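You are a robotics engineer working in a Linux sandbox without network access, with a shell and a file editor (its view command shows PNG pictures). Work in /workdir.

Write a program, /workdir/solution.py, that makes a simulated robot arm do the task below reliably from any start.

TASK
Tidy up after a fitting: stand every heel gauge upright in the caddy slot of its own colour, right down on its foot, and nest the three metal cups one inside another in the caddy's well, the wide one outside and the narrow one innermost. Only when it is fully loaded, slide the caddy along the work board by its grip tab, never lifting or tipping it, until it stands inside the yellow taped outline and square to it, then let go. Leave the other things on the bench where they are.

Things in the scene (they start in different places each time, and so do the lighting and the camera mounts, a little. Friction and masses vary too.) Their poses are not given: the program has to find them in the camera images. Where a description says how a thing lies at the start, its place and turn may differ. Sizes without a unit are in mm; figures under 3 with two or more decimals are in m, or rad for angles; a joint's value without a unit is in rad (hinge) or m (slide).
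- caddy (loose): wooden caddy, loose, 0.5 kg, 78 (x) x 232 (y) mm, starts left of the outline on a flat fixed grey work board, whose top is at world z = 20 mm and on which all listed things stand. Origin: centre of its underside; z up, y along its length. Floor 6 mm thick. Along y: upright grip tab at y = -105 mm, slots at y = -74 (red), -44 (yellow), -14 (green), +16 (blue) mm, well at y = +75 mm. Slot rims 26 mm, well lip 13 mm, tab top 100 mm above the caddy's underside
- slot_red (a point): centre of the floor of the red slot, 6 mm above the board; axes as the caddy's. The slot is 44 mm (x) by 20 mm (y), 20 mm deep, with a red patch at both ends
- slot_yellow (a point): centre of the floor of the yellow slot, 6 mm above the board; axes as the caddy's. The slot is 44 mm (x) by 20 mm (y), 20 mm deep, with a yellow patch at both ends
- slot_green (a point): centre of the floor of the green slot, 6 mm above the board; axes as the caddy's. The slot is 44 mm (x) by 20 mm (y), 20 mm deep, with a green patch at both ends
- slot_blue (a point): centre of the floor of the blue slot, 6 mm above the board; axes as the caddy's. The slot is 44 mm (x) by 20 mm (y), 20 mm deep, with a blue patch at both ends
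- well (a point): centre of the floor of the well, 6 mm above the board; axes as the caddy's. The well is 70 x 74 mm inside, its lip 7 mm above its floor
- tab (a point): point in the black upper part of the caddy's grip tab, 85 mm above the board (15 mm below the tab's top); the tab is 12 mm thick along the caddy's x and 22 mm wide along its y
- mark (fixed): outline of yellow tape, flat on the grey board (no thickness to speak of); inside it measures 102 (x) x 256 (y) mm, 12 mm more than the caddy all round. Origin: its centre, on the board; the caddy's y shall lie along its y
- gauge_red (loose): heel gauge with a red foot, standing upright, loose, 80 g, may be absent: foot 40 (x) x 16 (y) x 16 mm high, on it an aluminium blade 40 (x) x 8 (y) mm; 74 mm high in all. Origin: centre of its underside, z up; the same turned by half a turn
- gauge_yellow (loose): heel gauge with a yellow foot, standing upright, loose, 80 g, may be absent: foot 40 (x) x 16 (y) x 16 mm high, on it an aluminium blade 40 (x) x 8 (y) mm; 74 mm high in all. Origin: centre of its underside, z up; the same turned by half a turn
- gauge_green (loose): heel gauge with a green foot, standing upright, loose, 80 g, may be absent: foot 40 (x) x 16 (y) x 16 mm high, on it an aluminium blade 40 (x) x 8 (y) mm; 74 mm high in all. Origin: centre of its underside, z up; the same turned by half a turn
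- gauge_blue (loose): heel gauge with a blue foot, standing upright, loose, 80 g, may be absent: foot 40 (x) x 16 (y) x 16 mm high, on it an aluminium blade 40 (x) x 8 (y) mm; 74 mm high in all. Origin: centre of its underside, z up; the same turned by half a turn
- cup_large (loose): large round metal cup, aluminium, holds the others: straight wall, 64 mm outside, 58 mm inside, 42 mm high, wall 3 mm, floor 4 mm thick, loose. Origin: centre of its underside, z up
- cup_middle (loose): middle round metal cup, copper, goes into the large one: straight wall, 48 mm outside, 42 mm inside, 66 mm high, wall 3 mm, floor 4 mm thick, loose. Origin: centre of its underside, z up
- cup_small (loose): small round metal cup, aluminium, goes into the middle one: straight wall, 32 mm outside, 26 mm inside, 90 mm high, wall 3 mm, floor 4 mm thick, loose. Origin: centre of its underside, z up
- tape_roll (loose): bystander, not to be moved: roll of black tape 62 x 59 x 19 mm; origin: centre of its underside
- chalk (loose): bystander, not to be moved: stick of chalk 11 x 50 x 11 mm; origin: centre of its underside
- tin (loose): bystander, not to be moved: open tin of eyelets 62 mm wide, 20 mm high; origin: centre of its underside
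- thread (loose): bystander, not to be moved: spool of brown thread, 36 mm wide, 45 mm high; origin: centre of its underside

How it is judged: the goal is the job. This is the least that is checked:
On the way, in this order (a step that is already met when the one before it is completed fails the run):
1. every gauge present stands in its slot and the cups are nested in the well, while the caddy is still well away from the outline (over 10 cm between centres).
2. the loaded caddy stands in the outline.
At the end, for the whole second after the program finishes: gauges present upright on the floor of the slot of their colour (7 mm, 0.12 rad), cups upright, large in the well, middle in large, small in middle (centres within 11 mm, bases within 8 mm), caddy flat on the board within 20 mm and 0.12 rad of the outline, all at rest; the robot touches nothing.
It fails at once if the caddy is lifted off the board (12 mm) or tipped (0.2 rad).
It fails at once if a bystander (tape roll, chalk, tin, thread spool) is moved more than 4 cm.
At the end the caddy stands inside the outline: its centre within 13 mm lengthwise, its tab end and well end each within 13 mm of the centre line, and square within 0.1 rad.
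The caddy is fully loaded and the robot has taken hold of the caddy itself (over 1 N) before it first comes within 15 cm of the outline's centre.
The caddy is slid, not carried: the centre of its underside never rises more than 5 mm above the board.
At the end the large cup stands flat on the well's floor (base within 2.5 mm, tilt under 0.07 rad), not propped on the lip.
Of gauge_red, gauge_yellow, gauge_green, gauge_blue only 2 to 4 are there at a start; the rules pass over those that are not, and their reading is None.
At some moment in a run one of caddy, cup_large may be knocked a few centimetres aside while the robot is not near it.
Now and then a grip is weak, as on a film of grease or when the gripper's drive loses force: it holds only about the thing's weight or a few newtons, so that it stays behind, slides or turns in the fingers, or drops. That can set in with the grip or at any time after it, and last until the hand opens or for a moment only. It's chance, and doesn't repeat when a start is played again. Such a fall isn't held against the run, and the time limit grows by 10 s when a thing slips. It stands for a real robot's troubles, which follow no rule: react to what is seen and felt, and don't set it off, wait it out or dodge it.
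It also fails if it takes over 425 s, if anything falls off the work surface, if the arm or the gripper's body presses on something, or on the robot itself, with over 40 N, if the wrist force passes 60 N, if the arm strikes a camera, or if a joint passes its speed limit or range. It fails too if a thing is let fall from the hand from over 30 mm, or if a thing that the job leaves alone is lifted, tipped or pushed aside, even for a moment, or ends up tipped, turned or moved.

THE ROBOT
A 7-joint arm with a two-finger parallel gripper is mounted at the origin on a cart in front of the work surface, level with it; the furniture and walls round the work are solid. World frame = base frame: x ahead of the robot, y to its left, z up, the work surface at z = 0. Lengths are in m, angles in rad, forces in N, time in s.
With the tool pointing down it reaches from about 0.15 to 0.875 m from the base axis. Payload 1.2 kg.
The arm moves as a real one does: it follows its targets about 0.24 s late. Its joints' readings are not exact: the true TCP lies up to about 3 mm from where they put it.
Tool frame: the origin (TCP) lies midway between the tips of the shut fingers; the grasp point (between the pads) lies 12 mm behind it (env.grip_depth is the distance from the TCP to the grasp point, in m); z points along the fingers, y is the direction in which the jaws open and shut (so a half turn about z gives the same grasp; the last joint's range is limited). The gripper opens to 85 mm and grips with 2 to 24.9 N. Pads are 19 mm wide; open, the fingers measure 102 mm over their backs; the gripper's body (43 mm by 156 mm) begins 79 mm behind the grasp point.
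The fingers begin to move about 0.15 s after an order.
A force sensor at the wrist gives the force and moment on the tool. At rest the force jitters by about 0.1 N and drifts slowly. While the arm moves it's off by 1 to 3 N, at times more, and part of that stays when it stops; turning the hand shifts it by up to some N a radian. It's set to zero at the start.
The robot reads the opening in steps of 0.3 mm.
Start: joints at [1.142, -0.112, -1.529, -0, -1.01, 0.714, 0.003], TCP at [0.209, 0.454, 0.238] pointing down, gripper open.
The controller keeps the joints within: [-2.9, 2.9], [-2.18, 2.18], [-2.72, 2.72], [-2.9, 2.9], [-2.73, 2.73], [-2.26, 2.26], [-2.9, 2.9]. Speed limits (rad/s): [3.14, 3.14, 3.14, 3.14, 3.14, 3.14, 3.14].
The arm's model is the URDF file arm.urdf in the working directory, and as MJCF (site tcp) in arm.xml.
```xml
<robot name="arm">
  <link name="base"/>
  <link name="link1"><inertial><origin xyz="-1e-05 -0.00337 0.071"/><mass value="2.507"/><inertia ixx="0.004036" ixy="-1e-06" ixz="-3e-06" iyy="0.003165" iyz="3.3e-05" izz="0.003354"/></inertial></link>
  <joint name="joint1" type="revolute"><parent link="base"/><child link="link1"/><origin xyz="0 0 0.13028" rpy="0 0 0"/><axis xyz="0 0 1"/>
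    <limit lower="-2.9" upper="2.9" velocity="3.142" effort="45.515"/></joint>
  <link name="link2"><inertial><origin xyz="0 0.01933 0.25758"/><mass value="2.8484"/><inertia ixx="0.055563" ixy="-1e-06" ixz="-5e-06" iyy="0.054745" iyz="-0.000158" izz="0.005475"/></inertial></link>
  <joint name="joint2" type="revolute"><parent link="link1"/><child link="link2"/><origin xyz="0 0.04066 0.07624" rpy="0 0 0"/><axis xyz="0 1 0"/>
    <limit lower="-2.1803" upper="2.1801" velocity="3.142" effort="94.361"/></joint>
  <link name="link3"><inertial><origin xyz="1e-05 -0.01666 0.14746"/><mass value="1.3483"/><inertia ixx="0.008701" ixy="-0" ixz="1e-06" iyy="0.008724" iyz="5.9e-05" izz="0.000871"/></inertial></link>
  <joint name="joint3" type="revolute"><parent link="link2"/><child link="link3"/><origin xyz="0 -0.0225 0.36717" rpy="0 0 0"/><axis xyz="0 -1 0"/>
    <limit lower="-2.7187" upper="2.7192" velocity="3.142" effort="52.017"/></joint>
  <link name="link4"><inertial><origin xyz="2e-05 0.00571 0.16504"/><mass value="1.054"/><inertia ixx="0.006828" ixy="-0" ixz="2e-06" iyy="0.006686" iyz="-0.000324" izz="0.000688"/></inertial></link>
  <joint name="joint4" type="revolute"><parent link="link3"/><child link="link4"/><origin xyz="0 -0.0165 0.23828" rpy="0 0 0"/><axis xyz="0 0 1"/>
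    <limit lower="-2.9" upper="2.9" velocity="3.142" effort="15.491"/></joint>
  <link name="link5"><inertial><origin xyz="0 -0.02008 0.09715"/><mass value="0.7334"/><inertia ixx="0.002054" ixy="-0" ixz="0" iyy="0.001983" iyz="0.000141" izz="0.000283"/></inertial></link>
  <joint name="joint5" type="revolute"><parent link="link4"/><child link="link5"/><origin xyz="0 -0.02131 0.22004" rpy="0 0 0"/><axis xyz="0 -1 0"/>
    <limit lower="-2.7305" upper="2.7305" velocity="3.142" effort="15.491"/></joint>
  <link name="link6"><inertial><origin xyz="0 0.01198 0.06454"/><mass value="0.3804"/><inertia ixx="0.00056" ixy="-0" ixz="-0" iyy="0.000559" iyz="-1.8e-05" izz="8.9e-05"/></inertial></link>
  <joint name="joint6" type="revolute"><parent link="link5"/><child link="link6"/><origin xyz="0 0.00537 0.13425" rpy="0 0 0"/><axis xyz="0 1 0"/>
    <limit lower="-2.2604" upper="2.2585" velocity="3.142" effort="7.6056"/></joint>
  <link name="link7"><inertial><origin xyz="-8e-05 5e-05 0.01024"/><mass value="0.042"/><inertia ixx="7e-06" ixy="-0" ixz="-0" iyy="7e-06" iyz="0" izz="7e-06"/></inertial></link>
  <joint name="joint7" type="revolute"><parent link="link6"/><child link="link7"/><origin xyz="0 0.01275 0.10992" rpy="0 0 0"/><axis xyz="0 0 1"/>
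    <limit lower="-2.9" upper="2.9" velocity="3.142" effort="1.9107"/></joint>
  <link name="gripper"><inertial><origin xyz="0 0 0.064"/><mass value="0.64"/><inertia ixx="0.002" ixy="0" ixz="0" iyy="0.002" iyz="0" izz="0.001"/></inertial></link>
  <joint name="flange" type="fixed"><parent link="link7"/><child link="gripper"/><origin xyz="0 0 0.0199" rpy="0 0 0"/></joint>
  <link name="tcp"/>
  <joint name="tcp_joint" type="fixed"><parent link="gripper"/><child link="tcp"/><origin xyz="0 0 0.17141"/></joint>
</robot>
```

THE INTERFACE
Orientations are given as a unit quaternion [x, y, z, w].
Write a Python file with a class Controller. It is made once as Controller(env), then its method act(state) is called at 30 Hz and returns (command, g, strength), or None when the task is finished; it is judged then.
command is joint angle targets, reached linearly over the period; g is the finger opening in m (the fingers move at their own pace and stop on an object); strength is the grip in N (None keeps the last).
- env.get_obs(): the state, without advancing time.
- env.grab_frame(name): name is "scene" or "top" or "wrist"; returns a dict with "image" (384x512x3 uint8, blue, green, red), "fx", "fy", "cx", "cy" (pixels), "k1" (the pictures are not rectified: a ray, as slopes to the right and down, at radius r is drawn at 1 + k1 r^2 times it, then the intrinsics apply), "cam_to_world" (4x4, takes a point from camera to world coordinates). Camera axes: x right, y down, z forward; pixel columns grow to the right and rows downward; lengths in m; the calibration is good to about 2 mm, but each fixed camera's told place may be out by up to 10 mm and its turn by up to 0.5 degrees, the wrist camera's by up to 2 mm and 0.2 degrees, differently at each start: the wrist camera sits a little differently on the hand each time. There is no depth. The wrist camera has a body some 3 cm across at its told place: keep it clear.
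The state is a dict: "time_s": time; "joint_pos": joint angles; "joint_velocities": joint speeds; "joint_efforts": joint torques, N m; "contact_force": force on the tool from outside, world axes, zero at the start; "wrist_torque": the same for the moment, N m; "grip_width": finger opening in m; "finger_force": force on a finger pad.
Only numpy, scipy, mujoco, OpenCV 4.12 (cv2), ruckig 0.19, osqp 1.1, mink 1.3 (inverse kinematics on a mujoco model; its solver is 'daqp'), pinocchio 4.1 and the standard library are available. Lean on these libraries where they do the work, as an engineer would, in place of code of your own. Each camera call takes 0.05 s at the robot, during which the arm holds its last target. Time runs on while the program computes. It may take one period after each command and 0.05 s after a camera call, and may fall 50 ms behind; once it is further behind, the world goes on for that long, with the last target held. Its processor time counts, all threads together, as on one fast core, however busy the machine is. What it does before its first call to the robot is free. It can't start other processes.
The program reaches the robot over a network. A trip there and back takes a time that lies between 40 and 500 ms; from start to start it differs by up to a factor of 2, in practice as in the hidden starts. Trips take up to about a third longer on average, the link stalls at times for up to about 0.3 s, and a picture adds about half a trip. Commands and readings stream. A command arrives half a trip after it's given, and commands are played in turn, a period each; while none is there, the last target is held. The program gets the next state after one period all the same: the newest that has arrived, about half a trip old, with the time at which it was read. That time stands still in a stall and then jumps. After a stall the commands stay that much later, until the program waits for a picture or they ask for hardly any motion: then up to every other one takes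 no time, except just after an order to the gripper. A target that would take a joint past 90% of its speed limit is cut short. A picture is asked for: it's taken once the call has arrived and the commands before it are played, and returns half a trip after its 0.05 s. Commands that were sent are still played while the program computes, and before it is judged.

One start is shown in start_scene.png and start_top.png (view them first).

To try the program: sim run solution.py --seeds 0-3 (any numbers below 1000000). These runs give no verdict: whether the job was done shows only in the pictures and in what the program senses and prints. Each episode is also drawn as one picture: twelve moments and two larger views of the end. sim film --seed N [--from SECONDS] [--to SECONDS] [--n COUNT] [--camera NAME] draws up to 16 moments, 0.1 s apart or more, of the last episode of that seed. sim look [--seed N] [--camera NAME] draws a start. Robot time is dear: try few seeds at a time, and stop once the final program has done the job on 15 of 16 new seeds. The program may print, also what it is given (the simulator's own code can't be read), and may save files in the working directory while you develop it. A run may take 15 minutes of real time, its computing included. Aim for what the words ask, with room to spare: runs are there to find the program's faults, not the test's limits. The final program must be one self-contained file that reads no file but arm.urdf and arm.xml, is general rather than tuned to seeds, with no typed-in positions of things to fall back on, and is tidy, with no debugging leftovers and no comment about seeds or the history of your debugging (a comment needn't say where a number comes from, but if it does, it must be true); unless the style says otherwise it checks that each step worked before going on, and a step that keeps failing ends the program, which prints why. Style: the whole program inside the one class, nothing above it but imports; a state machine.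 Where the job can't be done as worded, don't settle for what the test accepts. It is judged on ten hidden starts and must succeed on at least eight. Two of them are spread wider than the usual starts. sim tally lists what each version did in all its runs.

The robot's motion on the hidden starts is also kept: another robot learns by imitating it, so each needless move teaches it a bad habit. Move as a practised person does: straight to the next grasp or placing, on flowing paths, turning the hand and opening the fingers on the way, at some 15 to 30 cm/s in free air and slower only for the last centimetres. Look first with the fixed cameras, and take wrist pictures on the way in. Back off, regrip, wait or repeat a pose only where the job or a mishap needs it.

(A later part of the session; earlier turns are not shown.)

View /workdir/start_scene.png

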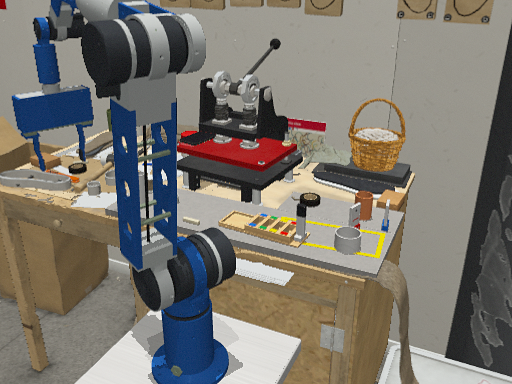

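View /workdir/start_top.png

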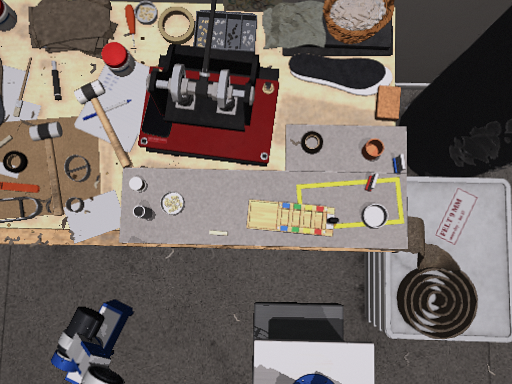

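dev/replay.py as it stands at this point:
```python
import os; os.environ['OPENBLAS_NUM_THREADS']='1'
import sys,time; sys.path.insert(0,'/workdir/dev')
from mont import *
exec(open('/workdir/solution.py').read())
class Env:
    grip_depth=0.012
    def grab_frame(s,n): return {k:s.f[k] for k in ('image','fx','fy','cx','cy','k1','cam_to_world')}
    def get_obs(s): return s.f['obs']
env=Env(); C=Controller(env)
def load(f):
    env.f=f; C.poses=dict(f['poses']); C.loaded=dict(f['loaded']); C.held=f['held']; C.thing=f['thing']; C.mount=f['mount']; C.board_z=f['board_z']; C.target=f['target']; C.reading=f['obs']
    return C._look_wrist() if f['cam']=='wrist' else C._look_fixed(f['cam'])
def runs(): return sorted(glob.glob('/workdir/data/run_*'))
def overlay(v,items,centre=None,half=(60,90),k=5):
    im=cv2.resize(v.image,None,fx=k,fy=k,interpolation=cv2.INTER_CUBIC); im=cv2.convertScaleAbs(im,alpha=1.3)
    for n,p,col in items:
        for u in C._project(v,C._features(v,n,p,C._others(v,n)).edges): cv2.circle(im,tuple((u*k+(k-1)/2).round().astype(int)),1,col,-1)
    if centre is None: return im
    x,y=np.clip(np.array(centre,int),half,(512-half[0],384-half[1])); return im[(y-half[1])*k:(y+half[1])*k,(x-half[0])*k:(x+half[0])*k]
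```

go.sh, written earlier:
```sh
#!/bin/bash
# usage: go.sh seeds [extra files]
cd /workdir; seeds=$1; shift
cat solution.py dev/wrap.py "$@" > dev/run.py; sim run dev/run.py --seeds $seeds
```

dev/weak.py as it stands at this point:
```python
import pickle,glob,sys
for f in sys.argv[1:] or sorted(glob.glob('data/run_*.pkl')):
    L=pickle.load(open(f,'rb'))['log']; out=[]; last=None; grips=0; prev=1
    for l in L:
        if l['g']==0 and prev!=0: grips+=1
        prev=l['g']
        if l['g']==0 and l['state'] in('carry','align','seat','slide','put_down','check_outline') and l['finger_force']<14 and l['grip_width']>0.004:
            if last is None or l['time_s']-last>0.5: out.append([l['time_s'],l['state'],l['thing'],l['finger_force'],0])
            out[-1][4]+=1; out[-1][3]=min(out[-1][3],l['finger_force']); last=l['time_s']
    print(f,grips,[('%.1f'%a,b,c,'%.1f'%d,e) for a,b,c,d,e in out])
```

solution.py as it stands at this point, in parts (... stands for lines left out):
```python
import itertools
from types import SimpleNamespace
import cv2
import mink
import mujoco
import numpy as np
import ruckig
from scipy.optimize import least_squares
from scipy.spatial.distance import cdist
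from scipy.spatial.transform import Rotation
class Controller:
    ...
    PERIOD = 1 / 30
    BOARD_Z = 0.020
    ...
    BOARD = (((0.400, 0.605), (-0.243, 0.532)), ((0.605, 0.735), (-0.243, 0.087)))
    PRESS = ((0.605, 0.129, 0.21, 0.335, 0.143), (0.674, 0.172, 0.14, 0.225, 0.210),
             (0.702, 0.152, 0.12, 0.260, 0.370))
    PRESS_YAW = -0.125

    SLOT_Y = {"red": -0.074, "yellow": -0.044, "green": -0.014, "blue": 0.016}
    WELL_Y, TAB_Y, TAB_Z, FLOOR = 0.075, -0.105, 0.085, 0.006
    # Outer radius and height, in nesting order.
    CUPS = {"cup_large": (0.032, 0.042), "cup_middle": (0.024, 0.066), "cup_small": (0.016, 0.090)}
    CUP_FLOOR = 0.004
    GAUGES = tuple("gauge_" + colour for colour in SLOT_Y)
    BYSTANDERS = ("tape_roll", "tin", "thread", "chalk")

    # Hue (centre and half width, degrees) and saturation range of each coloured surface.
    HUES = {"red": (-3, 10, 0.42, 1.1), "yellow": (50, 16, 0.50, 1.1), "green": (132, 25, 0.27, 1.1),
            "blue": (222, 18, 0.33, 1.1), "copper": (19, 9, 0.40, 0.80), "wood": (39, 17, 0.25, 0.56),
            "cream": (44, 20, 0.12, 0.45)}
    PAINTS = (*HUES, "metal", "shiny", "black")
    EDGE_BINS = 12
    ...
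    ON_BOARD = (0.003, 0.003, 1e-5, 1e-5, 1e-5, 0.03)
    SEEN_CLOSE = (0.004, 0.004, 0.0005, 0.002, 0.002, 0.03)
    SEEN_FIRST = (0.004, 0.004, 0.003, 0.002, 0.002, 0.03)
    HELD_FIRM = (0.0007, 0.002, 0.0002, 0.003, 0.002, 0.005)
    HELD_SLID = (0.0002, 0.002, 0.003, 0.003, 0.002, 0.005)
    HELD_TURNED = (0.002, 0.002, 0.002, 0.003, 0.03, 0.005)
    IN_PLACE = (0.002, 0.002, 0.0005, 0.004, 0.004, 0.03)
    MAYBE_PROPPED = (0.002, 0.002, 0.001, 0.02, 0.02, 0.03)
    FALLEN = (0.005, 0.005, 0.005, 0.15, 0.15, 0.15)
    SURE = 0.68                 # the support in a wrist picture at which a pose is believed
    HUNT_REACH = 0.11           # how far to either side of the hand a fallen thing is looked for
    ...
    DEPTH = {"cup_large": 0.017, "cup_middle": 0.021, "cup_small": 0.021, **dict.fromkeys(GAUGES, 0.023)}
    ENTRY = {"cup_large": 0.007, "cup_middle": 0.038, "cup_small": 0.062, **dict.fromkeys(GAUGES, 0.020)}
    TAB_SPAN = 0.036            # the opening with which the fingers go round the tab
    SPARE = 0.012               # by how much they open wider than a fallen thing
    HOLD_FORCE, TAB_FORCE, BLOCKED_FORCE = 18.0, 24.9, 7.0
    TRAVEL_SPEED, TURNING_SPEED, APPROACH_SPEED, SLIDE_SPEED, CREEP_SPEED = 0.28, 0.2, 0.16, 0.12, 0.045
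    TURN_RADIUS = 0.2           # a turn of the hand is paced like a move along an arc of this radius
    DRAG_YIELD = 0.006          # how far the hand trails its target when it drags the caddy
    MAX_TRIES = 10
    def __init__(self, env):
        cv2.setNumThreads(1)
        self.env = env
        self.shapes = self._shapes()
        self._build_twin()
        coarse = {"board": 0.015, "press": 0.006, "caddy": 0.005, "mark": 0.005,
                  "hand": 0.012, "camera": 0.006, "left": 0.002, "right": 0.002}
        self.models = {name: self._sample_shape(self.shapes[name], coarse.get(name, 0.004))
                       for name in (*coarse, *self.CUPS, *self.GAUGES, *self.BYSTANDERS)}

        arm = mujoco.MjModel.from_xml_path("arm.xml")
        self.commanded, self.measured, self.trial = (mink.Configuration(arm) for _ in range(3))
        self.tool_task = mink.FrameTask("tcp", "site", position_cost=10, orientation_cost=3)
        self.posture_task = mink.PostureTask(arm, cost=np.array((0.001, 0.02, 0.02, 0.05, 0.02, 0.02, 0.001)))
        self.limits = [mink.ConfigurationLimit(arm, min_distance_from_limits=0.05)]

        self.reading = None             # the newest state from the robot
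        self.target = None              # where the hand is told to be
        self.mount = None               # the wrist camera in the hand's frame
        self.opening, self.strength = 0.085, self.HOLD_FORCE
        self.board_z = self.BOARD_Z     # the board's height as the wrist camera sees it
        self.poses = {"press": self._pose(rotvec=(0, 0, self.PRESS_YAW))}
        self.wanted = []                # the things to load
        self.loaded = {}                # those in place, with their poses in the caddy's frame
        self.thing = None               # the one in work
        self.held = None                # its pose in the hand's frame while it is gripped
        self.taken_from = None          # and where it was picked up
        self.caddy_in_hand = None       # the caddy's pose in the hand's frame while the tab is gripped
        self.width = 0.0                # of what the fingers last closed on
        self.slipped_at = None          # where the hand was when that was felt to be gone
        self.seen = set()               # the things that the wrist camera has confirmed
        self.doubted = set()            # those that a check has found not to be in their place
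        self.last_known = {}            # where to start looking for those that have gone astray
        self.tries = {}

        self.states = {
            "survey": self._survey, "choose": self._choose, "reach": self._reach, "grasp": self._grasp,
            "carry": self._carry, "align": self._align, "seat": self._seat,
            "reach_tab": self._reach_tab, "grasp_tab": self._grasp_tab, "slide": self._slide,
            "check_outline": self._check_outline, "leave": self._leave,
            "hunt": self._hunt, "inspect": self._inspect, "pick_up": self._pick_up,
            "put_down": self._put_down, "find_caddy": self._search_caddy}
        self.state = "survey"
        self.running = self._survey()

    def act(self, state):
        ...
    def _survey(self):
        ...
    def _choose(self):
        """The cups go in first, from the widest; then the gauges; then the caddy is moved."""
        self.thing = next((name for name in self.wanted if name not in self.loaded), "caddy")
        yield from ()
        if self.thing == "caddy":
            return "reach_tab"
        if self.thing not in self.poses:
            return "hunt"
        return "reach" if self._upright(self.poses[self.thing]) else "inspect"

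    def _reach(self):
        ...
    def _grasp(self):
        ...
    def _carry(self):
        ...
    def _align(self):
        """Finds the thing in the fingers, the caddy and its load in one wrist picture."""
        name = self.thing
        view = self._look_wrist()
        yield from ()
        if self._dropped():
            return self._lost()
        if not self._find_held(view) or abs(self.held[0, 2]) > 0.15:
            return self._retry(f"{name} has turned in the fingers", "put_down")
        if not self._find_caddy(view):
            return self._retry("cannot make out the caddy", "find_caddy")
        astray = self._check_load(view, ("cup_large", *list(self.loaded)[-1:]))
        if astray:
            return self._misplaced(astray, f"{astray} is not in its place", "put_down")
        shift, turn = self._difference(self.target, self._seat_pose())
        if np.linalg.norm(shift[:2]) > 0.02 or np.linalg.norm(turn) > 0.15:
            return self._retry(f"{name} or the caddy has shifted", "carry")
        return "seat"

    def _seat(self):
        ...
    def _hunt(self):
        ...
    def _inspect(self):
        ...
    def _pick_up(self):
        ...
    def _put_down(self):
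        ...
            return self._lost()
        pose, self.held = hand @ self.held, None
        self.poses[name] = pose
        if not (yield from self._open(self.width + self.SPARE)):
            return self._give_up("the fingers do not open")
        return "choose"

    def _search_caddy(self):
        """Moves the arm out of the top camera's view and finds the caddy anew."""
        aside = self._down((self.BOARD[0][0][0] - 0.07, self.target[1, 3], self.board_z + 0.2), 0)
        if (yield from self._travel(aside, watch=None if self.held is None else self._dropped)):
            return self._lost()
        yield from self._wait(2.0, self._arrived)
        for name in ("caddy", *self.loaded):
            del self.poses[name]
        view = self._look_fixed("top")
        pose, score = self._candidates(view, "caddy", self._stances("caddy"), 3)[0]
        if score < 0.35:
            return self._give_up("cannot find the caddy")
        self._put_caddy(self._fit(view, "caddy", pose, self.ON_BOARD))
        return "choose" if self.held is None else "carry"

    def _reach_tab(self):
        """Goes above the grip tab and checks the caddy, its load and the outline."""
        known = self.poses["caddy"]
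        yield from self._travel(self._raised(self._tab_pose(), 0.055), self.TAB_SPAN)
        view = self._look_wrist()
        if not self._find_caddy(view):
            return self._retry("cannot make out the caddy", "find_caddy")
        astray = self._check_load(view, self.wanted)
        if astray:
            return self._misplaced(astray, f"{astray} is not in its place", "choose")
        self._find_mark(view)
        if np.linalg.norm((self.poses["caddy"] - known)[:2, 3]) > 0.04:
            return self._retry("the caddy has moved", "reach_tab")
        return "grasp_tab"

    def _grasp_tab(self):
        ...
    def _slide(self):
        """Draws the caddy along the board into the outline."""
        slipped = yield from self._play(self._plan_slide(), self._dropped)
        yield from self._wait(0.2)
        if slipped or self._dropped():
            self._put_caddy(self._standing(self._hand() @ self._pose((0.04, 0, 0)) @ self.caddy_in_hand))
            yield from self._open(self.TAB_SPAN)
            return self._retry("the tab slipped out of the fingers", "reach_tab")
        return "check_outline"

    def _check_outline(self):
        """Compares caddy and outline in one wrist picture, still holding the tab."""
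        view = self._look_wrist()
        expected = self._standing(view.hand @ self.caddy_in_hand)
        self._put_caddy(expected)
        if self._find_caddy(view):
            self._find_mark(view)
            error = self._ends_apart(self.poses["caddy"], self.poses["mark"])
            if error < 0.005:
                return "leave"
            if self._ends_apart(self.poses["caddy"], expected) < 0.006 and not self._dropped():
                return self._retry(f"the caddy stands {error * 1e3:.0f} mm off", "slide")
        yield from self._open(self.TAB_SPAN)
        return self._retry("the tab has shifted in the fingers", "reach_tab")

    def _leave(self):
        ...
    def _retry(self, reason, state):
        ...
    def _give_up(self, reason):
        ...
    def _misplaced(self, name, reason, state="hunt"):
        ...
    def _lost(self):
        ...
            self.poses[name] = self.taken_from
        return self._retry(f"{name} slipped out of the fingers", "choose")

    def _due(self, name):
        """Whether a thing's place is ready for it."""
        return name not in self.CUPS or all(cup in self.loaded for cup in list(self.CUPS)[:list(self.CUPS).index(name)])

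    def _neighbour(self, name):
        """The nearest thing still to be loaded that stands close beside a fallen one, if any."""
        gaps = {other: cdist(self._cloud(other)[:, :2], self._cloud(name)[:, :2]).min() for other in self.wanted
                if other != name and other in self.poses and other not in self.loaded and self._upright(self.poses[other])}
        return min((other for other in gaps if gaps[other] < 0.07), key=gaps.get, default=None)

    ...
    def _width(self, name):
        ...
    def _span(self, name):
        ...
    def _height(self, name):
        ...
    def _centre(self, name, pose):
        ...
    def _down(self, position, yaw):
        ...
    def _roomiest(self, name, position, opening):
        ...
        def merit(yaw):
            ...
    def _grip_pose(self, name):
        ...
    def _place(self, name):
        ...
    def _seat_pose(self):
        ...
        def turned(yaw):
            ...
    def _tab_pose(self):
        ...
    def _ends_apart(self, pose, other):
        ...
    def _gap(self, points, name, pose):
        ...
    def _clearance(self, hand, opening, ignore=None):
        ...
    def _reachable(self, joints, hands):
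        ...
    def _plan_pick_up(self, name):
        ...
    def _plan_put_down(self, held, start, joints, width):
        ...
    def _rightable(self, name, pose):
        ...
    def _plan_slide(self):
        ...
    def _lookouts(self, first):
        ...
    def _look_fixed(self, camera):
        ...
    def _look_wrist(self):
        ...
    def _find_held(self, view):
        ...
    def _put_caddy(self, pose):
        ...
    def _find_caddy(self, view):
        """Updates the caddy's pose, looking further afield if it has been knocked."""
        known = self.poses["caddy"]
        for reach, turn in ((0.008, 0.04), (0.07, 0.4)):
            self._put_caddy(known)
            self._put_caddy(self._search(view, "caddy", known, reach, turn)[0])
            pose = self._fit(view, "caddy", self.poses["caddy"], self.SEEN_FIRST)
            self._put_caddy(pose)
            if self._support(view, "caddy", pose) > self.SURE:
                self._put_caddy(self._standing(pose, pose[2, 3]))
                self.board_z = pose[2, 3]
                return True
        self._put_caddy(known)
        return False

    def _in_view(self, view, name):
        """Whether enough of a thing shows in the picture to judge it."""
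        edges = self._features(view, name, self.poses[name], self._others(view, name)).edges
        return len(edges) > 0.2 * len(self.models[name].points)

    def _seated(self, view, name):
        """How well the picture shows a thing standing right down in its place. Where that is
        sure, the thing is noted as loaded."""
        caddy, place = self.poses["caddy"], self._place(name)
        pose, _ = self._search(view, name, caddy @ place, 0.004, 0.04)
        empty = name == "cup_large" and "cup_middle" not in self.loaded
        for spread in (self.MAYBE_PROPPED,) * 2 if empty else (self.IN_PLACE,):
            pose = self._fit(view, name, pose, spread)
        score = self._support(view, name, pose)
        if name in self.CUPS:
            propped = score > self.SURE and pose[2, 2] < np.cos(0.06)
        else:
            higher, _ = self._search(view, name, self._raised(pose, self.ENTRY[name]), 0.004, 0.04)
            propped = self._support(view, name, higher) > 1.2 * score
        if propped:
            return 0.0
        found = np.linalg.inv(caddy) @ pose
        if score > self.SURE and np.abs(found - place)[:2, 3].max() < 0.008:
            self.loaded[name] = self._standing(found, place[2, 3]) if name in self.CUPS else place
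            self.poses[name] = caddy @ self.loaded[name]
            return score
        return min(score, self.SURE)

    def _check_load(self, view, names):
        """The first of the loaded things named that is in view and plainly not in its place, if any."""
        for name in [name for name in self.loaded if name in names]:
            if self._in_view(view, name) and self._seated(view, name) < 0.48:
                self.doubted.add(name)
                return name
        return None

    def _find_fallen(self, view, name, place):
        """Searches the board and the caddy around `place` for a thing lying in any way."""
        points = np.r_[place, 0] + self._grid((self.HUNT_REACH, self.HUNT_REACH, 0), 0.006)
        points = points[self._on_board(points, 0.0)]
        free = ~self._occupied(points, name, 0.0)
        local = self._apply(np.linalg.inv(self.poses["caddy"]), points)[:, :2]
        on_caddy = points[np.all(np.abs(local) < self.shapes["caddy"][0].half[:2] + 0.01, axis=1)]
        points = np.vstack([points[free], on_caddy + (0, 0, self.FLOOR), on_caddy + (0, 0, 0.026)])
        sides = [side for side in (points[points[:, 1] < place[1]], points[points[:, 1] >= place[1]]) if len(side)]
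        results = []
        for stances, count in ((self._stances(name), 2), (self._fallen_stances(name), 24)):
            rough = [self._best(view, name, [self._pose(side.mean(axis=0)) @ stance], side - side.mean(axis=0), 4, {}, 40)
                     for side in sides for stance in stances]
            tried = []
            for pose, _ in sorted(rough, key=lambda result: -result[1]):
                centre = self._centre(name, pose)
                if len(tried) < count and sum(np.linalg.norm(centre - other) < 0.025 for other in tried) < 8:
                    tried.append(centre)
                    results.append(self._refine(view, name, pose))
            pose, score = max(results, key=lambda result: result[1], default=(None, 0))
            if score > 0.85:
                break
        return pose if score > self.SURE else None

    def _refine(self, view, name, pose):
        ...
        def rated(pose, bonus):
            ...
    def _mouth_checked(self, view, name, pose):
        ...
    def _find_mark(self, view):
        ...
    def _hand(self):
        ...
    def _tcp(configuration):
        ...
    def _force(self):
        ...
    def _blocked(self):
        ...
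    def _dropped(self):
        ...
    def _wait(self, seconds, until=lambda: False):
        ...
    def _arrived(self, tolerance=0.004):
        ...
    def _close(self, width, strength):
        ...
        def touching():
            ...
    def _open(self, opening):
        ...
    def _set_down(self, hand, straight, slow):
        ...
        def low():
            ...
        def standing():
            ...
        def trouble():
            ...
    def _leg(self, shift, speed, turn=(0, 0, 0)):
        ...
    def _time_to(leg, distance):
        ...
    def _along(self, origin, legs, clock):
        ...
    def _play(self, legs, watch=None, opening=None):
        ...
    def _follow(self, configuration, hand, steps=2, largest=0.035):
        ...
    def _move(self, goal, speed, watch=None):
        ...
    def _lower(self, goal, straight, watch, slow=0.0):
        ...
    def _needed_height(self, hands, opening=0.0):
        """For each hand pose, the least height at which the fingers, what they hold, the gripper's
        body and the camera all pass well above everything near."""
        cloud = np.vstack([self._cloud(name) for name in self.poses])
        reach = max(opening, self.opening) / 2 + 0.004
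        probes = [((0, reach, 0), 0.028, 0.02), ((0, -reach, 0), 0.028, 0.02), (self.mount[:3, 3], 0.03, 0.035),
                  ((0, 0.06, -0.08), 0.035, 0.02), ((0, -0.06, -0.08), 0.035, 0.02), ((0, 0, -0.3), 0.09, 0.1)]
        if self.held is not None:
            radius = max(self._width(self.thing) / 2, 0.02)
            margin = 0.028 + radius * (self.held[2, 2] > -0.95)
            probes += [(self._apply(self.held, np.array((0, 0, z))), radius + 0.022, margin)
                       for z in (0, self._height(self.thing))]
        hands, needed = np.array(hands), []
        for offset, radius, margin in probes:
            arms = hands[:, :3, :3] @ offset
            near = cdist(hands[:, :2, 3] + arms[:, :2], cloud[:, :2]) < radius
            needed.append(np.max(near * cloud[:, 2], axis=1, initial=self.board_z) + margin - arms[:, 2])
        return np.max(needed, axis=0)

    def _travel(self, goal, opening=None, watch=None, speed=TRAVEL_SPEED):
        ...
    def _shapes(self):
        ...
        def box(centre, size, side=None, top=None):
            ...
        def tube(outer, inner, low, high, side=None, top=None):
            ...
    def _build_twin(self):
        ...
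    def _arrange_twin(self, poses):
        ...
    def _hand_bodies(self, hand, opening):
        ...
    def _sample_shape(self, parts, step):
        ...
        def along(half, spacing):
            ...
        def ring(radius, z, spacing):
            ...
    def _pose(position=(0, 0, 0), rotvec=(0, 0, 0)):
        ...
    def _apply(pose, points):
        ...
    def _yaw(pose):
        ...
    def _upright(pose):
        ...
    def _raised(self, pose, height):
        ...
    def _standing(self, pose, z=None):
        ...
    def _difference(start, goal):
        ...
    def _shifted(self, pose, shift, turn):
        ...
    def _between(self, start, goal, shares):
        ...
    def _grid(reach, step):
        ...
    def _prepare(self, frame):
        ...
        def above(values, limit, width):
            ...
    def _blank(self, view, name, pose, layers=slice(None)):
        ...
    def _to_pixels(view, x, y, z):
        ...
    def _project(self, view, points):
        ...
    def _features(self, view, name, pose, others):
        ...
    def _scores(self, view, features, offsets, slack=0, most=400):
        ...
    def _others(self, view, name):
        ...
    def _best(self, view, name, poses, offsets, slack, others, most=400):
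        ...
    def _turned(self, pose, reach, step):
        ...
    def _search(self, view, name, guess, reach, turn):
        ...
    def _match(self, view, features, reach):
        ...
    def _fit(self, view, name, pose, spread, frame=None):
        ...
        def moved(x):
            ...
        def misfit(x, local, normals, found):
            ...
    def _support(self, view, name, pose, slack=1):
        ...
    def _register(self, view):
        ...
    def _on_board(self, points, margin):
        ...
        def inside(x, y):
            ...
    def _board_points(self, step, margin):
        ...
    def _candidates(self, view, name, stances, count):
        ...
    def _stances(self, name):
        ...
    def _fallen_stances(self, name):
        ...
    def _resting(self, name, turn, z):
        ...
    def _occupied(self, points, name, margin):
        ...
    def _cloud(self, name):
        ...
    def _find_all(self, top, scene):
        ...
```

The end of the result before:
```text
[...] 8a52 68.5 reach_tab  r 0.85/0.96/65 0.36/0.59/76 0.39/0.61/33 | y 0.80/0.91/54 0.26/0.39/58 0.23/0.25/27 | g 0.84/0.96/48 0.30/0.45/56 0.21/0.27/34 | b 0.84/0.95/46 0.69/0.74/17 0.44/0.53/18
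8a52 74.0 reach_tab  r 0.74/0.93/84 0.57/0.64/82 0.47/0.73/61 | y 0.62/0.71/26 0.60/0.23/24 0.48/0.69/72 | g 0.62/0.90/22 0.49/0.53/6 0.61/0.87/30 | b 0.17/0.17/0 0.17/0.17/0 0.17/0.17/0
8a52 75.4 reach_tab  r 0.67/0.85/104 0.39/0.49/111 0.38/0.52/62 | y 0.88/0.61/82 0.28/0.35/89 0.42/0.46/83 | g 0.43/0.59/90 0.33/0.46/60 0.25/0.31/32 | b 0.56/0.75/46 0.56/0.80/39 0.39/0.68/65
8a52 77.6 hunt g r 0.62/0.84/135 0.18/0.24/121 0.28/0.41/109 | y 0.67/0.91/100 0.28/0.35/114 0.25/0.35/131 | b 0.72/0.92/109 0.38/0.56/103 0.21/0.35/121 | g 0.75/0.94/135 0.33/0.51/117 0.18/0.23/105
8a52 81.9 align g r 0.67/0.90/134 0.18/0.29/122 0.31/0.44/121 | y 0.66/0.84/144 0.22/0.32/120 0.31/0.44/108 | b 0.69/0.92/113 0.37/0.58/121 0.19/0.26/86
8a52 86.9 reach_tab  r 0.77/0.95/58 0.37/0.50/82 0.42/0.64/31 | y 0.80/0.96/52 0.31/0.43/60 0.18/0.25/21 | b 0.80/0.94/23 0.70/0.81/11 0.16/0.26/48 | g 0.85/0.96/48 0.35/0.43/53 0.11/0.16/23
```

```bash
cd /workdir && python - <<'E'
exec(open('dev/ed.py').read())
rep('''    CUP_FLOOR = 0.004
''','''    CUP_FLOOR = 0.004
    WEDGED = 0.31               # the angle at which a gauge that has tipped in its slot comes to rest
    KNOCK = 0.05                # how far the caddy is assumed to move when it is knocked
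''')
rep('''"put_down": self._put_down, "find_caddy": self._search_caddy}''','''"put_down": self._put_down, "straighten": self._straighten, "find_caddy": self._search_caddy}''')
rep('''        yield from ()
        if self.thing == "caddy":''','''        yield from ()
        if self._leaning():
            self.thing = self._leaning()[0]
            return self._retry(f"{self.thing} leans in its slot", "straighten")
        if self.thing == "caddy":''')
rep('''        astray = self._check_load(view, ("cup_large", *list(self.loaded)[-1:]))
        if astray:
            return self._misplaced(astray, f"{astray} is not in its place", "put_down")
''','''        astray = self._check_load(view, ("cup_large", *self.GAUGES, *list(self.loaded)[-1:]))
        if astray:
            return self._misplaced(astray, f"{astray} is not in its place", "put_down")
        for other in self._leaning():
            if abs((self._centre(other, self.loaded[other]) - self._place(name)[:3, 3])[1]) < 0.028:
                return self._retry(f"{other} leans over the place of {name}", "put_down")
''')
rep('''    def _search_caddy(self):''','''    def _straighten(self):
        """Takes a leaning gauge by its narrow sides, with the pads clear of the gauge that it
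        leans towards, and rocks it upright in its slot. The next picture checks the result."""
        name, caddy, opening = self.thing, self.poses["caddy"], 0.040 + self.SPARE + 0.004
        hold = self._down((0, -0.006 * np.sign(self.loaded[name][1, 2]), self._height(name) - 0.018), -np.pi / 2)
        yield from self._travel(self.poses[name] @ self._raised(hold, 0.035), opening)
        blocked = yield from self._move(self.poses[name] @ hold, self.CREEP_SPEED, self._blocked())
        if blocked or not (yield from self._close(0.040, self.HOLD_FORCE / 2)):
            yield from self._open(opening)
            return self._misplaced(name, f"no firm grip on {name}")
        yield from self._move(caddy @ self._place(name) @ self._raised(hold, 0.0015), self.CREEP_SPEED)
        yield from self._wait(1.0, self._arrived)
        self.loaded[name] = self._place(name)
        self._put_caddy(caddy)
        if not (yield from self._open(opening)):
            return self._give_up("the fingers do not open")
        return "choose"

    def _search_caddy(self):''')
rep('''            return self._misplaced(astray, f"{astray} is not in its place", "choose")
''','''            return self._misplaced(astray, f"{astray} is not in its place", "choose")
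        if self._leaning():
            return "choose"
''')
rep('''        slipped = yield from self._play(self._plan_slide(), self._dropped)
        yield from self._wait(0.2)
        if slipped or self._dropped():
            self._put_caddy(self._standing(self._hand() @ self._pose((0.04, 0, 0)) @ self.caddy_in_hand))
''','''        yield from self._play(self._plan_slide(), self._dropped)
        yield from self._wait(0.2)
        if self._dropped():
            hand = self._pose(self.slipped_at - self.target[:3, 3]) @ self.target @ self._pose((0.03, 0, 0))
            self._put_caddy(self._standing(hand @ self.caddy_in_hand))
''')
rep("            if error < 0.005:","            if error < 0.006:")
rep('''    def _neighbour(self, name):''','''    def _leaning(self):
        """The gauges that lean in their slots; of a row that leans one way, the hindmost first."""
        return sorted((name for name, pose in self.loaded.items() if not self._upright(pose)),
                      key=lambda name: self.loaded[name][1, 2] * self.loaded[name][1, 3])

    def _neighbour(self, name):''')
between('''    def _seated(self, view, name):''','''    def _find_fallen''','''    def _seated(self, view, name):
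        """How well the picture shows a thing right down in its place (a gauge either upright or
        wedged aslant in its slot). Where that is sure, the thing is noted as loaded."""
        caddy, place = self.poses["caddy"], self._place(name)
        if name in self.GAUGES:
            stances = [place] + [place @ self._pose((0, 0.0025 * s, 0.0024), (self.WEDGED * s, 0, 0)) for s in (-1, 1)]
            on_rim = [] if name in self.loaded else [self._raised(place, self.ENTRY[name])]
            scores = [self._search(view, name, caddy @ stance, 0.003, 0)[1] for stance in stances + on_rim]
            best = np.argmax([1.25 * scores[0], *scores[1:]])
            if best == len(stances):
                return 0.0
            place = stances[best]
        pose, _ = self._search(view, name, caddy @ place, 0.004, 0.04)
        empty = name == "cup_large" and "cup_middle" not in self.loaded
        for spread in (self.MAYBE_PROPPED,) * 2 if empty else (self.IN_PLACE,):
            pose = self._fit(view, name, pose, spread)
        score, found = self._support(view, name, pose), np.linalg.inv(caddy) @ pose
        if score <= self.SURE or np.abs(found - place)[:2, 3].max() > 0.008:
            return min(score, self.SURE)
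        if name in self.CUPS and pose[2, 2] < np.cos(0.06):
            return 0.0
        self.loaded[name] = self._standing(found, place[2, 3]) if name in self.CUPS else place
        self.poses[name] = caddy @ self.loaded[name]
        return score

    def _check_load(self, view, names):
        """The first of the loaded things named that is in view and plainly not in its place, if any."""
        for name in [name for name in self.loaded if name in names]:
            if self._in_view(view, name) and self._seated(view, name) < 0.42:
                self.doubted.add(name)
                return name
        return None

''')
rep("for reach, turn in ((0.008, 0.04), (0.07, 0.4)):","for reach, turn in ((0.008, 0.04), (0.08, 0.4)):")
rep('''        body and the camera all pass well above everything near."""
        cloud = np.vstack([self._cloud(name) for name in self.poses])
''','''        body and the camera all pass well above everything near. A hand that comes from afar
        allows for the caddy having been knocked."""
        clouds = {name: self._cloud(name) for name in self.poses}
        doubt = min(cdist(self.target[None, :2, 3], clouds["caddy"][:, :2]).min(), self.KNOCK)
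        doubts = np.hstack([np.full(len(clouds[name]), doubt * (name in ("caddy", *self.loaded))) for name in clouds])
        cloud = np.vstack(list(clouds.values()))
''')
rep("cloud[:, :2]) < radius\n","cloud[:, :2]) < radius + doubts\n")
save()
E
cat > dev/t_seated.py <<'E'
import sys; sys.path.insert(0,'dev')
from replay import *
import glob
for f in sys.argv[1:] or sorted(glob.glob('data/run_*.pkl')):
    for p in pickle.load(open(f,'rb'))['pics']:
        if p['cam']!='wrist' or p['state'] not in('align','reach_tab','hunt') : continue
        names=[n for n in p['loaded']]
        if not names: continue
        v=load(p)
        if p['state']=='align': C._find_held(v)
        if not C._find_caddy(v): continue
        t=time.process_time()
        out=['%s %.2f%s'%(n.split('_')[1][:3],C._seated(v,n),'' if C._upright(C.loaded[n]) else ' LEAN') for n in names if C._in_view(v,n)]
        print(f[-8:-4],'%.1f'%p['obs']['time_s'],p['state'][:9],p['thing'],' | '.join(out),' cpu %.2f'%(time.process_time()-t))
E
python dev/t_seated.py
```

```text
0320 17.9 align cup_middle lar 0.82  cpu 0.03
0320 29.6 align cup_small lar 0.88 | mid 0.92  cpu 0.04
0320 40.1 align gauge_red lar 0.95 | mid 0.91 | sma 0.99  cpu 0.06
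0320 49.8 align gauge_yellow lar 0.87 | mid 0.89 | sma 1.00 | red 0.96  cpu 0.08
0320 51.1 align gauge_yellow lar 0.87 | mid 0.91 | sma 0.98 | red 0.89  cpu 0.08
0320 60.6 align gauge_green lar 0.88 | mid 0.91 | sma 0.99 | red 0.86 | yel 0.91  cpu 0.10
0320 64.8 align gauge_green lar 0.92 | mid 0.94 | sma 0.99 | red 0.87 | yel 0.90  cpu 0.10
0320 66.7 align gauge_green lar 0.87 | mid 0.84 | sma 0.99 | red 0.94 | yel 0.87  cpu 0.10
0320 71.2 align gauge_green lar 0.86 | mid 0.81 | sma 0.97 | red 0.92 | yel 0.93  cpu 0.10
0320 80.4 align gauge_blue lar 0.87 | mid 0.85 | sma 0.99 | red 0.87 | yel 0.87 | gre 0.92  cpu 0.12
0320 84.5 align gauge_blue lar 0.85 | mid 0.85 | sma 0.93 | red 0.92 | yel 0.84 | gre 0.93  cpu 0.11
0320 86.3 align gauge_blue lar 0.75 | mid 0.80 | sma 0.97 | red 0.92 | yel 0.93 | gre 0.95  cpu 0.11
0320 92.4 reach_tab caddy red 0.76 | yel 0.89 | gre 0.94  cpu 0.07
2472 20.5 align cup_middle lar 0.66  cpu 0.03
2472 29.1 align cup_small lar 0.79 | mid 0.91  cpu 0.04
2472 39.7 align gauge_red lar 0.94 | mid 0.96 | sma 0.98  cpu 0.06
2472 48.7 align gauge_yellow lar 0.95 | mid 0.96 | sma 0.97 | red 0.82  cpu 0.08
2472 57.9 align gauge_green lar 0.91 | mid 0.94 | sma 0.98 | red 0.65 | yel 0.81  cpu 0.10
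2472 67.3 align gauge_blue lar 0.87 | mid 0.92 | sma 0.92 | red 0.88 | yel 0.64 | gre 0.88  cpu 0.12
2472 72.6 reach_tab caddy red 0.93 | yel 0.96 | gre 0.96  cpu 0.07
2473 19.0 align cup_middle lar 0.93  cpu 0.02
2473 28.5 align cup_small lar 0.94 | mid 0.95  cpu 0.04
2473 37.8 align gauge_yellow lar 0.99 | mid 0.96 | sma 1.00  cpu 0.06
2473 45.7 align gauge_green lar 0.97 | mid 0.98 | sma 0.98 | yel 0.82  cpu 0.08
2473 50.4 reach_tab caddy yel 0.90 | gre 0.97  cpu 0.04
9288 18.2 align cup_middle lar 0.91  cpu 0.03
9288 28.8 align cup_small lar 0.92 | mid 0.95  cpu 0.04
9288 38.2 align gauge_red lar 0.94 | mid 0.89 | sma 0.98  cpu 0.06
9288 39.2 hunt gauge_red lar 0.94 | mid 0.92 | sma 0.98  cpu 0.06
6599 27.2 hunt cup_middle lar 0.89  cpu 0.03
cf85 18.1 align cup_middle lar 0.92  cpu 0.03
cf85 27.5 align cup_small lar 0.94 | mid 0.96  cpu 0.04
cf85 36.5 align gauge_red lar 0.94 | mid 0.96 | sma 0.98  cpu 0.05
cf85 37.8 hunt gauge_red lar 0.92 | mid 0.92 | sma 0.98  cpu 0.05
e8de 18.5 hunt cup_middle lar 0.95  cpu 0.03
e8de 48.8 align cup_middle lar 0.94  cpu 0.03
e8de 50.2 align cup_middle lar 0.95  cpu 0.03
e8de 60.1 hunt cup_small   cpu 0.00
e8de 65.4 align cup_small lar 0.95 | mid 0.98  cpu 0.04
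e8de 75.1 align gauge_red lar 0.98 | mid 0.96 | sma 0.98  cpu 0.06
e8de 84.3 align gauge_yellow lar 0.98 | mid 0.97 | sma 0.97 | red 0.94  cpu 0.08
e8de 92.8 align gauge_green lar 0.98 | mid 0.97 | sma 0.98 | red 0.93 | yel 0.94  cpu 0.10
e8de 102.0 align gauge_blue lar 0.98 | mid 0.97 | sma 0.98 | red 0.92 | yel 0.89 | gre 0.94  cpu 0.12
e8de 107.3 reach_tab caddy red 0.94 | yel 0.92 | gre 0.94  cpu 0.06
b78b 20.1 align cup_middle lar 0.80  cpu 0.03
b78b 30.8 align cup_small lar 0.77 | mid 0.93  cpu 0.04
b78b 41.6 align gauge_red lar 0.97 | mid 0.94 | sma 0.98  cpu 0.06
b78b 44.5 hunt gauge_red lar 0.97 | mid 0.98 | sma 0.99  cpu 0.06
b78b 49.4 hunt gauge_red lar 0.99 | mid 0.99  cpu 0.03
b78b 53.0 hunt gauge_red lar 0.87 | mid 0.96 | sma 0.86  cpu 0.05
b78b 56.9 hunt gauge_red   cpu 0.00
b78b 60.4 hunt gauge_red   cpu 0.00
b78b 66.5 hunt gauge_red   cpu 0.00
b78b 70.1 hunt gauge_red   cpu 0.00
b78b 73.8 hunt gauge_red   cpu 0.00
b78b 78.9 hunt gauge_red   cpu 0.00
b78b 82.4 hunt gauge_red   cpu 0.00
b78b 86.0 hunt gauge_red   cpu 0.00
b78b 89.9 hunt gauge_red   cpu 0.00
b78b 93.5 hunt gauge_red   cpu 0.00
b78b 97.7 hunt gauge_red lar 0.96 | mid 0.94 | sma 0.94  cpu 0.06
b78b 101.4 hunt gauge_red lar 0.97 | mid 0.92 | sma 0.96  cpu 0.06
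b78b 105.1 hunt gauge_red lar 0.99 | mid 0.99  cpu 0.04
d1cb 17.7 align cup_middle lar 0.89  cpu 0.03
d1cb 27.8 align cup_small lar 0.95 | mid 0.94  cpu 0.04
d1cb 38.5 hunt gauge_red   cpu 0.00
d1cb 41.8 hunt gauge_red   cpu 0.00
d1cb 47.1 align gauge_red lar 0.92 | mid 0.92 | sma 0.98  cpu 0.06
d1cb 55.6 align gauge_yellow lar 0.93 | mid 0.97 | sma 0.99 | red 0.92  cpu 0.08
d1cb 58.4 hunt gauge_yellow lar 0.95 | mid 0.97 | sma 0.99 | red 0.72  cpu 0.08
d1cb 76.7 align gauge_yellow lar 0.92 | mid 0.97 | sma 0.99 | red 0.93  cpu 0.08
d1cb 85.8 align gauge_green lar 0.93 | mid 0.99 | sma 0.98 | red 0.90 | yel 0.86  cpu 0.10
d1cb 88.2 hunt gauge_green lar 0.91 | mid 0.96 | sma 0.95 | red 0.51 | yel 0.74 LEAN  cpu 0.10
d1cb 106.2 align gauge_green lar 0.95 | mid 0.96 | sma 0.96 | red 0.65 | yel 0.90 LEAN  cpu 0.10
d1cb 114.6 align gauge_blue lar 0.90 | mid 0.98 | sma 0.86 | red 0.61 | yel 0.93 LEAN | gre 0.90 LEAN  cpu 0.12
d1cb 115.7 hunt gauge_blue lar 0.89 | mid 0.93 | sma 0.84 | red 0.60 | yel 0.92 LEAN | gre 0.87 LEAN  cpu 0.11
896b 21.1 align cup_middle lar 0.92  cpu 0.03
896b 32.1 align cup_small lar 0.93 | mid 0.95  cpu 0.04
896b 43.7 align gauge_green lar 0.91 | mid 0.93 | sma 0.97  cpu 0.06
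896b 52.4 align gauge_blue lar 0.90 | mid 0.88 | sma 0.95 | gre 0.87 LEAN  cpu 0.07
896b 53.9 align gauge_blue lar 0.91 | mid 0.94 | sma 0.91 | gre 0.91 LEAN  cpu 0.07
896b 56.4 align gauge_blue lar 0.87 | mid 0.93 | sma 0.79 | gre 0.91 LEAN  cpu 0.08
896b 63.1 hunt gauge_green lar 0.88 | mid 0.94 | sma 0.83  cpu 0.05
896b 82.5 align gauge_green lar 0.90 | mid 0.88 | sma 0.94  cpu 0.06
896b 91.1 align gauge_blue lar 0.90 | mid 0.95 | sma 0.91 | gre 0.84  cpu 0.08
896b 96.5 reach_tab caddy gre 0.90  cpu 0.03
896b 103.2 reach_tab caddy   cpu 0.00
896b 104.8 reach_tab caddy gre 0.93 | blu 0.75  cpu 0.05
8a52 16.3 align cup_middle lar 0.91  cpu 0.03
8a52 17.6 align cup_middle lar 0.96  cpu 0.03
8a52 26.4 align cup_small lar 0.97 | mid 0.96  cpu 0.04
8a52 35.6 align gauge_red lar 0.97 | mid 0.98 | sma 1.00  cpu 0.06
8a52 44.6 align gauge_yellow lar 0.97 | mid 0.98 | sma 0.99 | red 0.93  cpu 0.08
8a52 53.7 align gauge_green lar 0.95 | mid 0.96 | sma 0.94 | red 0.89 | yel 0.93  cpu 0.10
8a52 63.5 align gauge_blue lar 0.98 | mid 0.96 | sma 0.94 | red 0.90 | yel 0.95 | gre 0.94  cpu 0.13
8a52 68.5 reach_tab caddy red 0.94 | yel 1.00 | gre 0.95 | blu 0.94  cpu 0.09
8a52 74.0 reach_tab caddy red 0.91 | yel 0.90  cpu 0.05
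8a52 75.4 reach_tab caddy red 0.86 | yel 1.00 | gre 0.56 | blu 0.67  cpu 0.10
8a52 77.6 hunt gauge_green lar 0.94 | mid 0.95 | sma 0.93 | red 0.84 | yel 0.91 | blu 0.92  cpu 0.13
8a52 81.9 align gauge_green lar 0.93 | mid 0.96 | sma 0.84 | red 0.90 | yel 0.88 | blu 0.93  cpu 0.13
8a52 86.9 reach_tab caddy red 0.96 | yel 1.00 | gre 0.96  cpu 0.07
```

```bash
cd /workdir && python - <<'E'
exec(open('dev/ed.py').read())
rep('''            place = stances[best]
''','''            place = stances[best]
            if name in self.loaded:
                self.loaded[name], self.poses[name] = place, caddy @ place
''')
save()
E
cat > dev/tip.py <<'E'

_Dev4=Controller
class Controller(_Dev4):
    """Development only: gauges only; tips two of them in their slots; loses the caddy once."""
    tipped=False; fooled=False
    def _survey(s):
        r=yield from super()._survey(); s.wanted=[n for n in s.wanted if n in s.GAUGES]; s.sign=1 if s.poses['gauge_red'][1,3]*1e4%2<1 else -1
        s.sign=SIGN
        return r
    def _grasp(s):
        r=yield from super()._grasp()
        if FOOL and not s.fooled: s.fooled=True; s._put_caddy(s._pose((0,.11,0))@s.poses['caddy'])
        return r
    def _seat(s):
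        r=yield from super()._seat()
        if len(s.loaded)==3 and not s.tipped:
            s.tipped=True; n=list(s.loaded)[1 if s.sign>0 else 2]; s.note('TIP',n,s.sign)
            g=s._raised(s._grip_pose(n),.013)
            yield from s._travel(s._raised(g,.03),.016); yield from s._lower(g,.02,None)
            yield from s._move(s._pose(s.poses['caddy'][:3,1]*s.sign*(.022 if s.sign>0 else .0215))@g,.02); yield from s._wait(.5)
            yield from s._move(s._raised(s.target,.03),.04)
        return r
    def _grasp_tab(s):
        yield from (); print('loaded',list(s.loaded)); return 'done'
E
echo "SIGN=1;FOOL=True" > dev/c3.py; echo "SIGN=-1;FOOL=False" > dev/c4.py
dev/go.sh 1 dev/tip.py dev/c3.py; dev/go.sh 10 dev/tip.py dev/c4.py
```

```text
seed 1: ran (58.45 s, 2.73 s of it while the program computed)
  peaks (forces smoothed over 0.04 s; joint_speed as a share of its limit): {'wrist_N': 9.91, 'joint_speed': 0.5}
  printed:
    10.2 s: cannot make out the caddy
    48.4 s: gauge_yellow leans in its slot
    loaded ['gauge_red', 'gauge_yellow', 'gauge_green', 'gauge_blue']
    data/run_1799229534_d607.pkl
seed 1 drawn, picture: /workdir/pics/film_28_1.png
1 run
seed 10: ran (93.32 s, 7.48 s of it while the program computed)
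  peaks (forces smoothed over 0.04 s; joint_speed as a share of its limit): {'wrist_N': 34.29, 'joint_speed': 0.44}
  printed:
    17.8 s: gauge_yellow or the caddy has shifted
    21.2 s: gauge_yellow caught on the rim
    21.7 s: gauge_yellow has turned in the fingers
    29.0 s: gauge_yellow is not where it was
    37.5 s: gauge_yellow slipped out of the fingers
    55.1 s: gauge_yellow caught on the rim
    55.6 s: gauge_yellow has turned in the fingers
    63.0 s: gauge_yellow is not where it was
    83.9 s: gauge_yellow caught on the rim
    84.3 s: gauge_yellow has turned in the fingers
    91.7 s: stopped: gauge_yellow is not where it was
    data/run_1799229603_69ba.pkl
seed 10 drawn, picture: /workdir/pics/film_29_10.png
1 run
```

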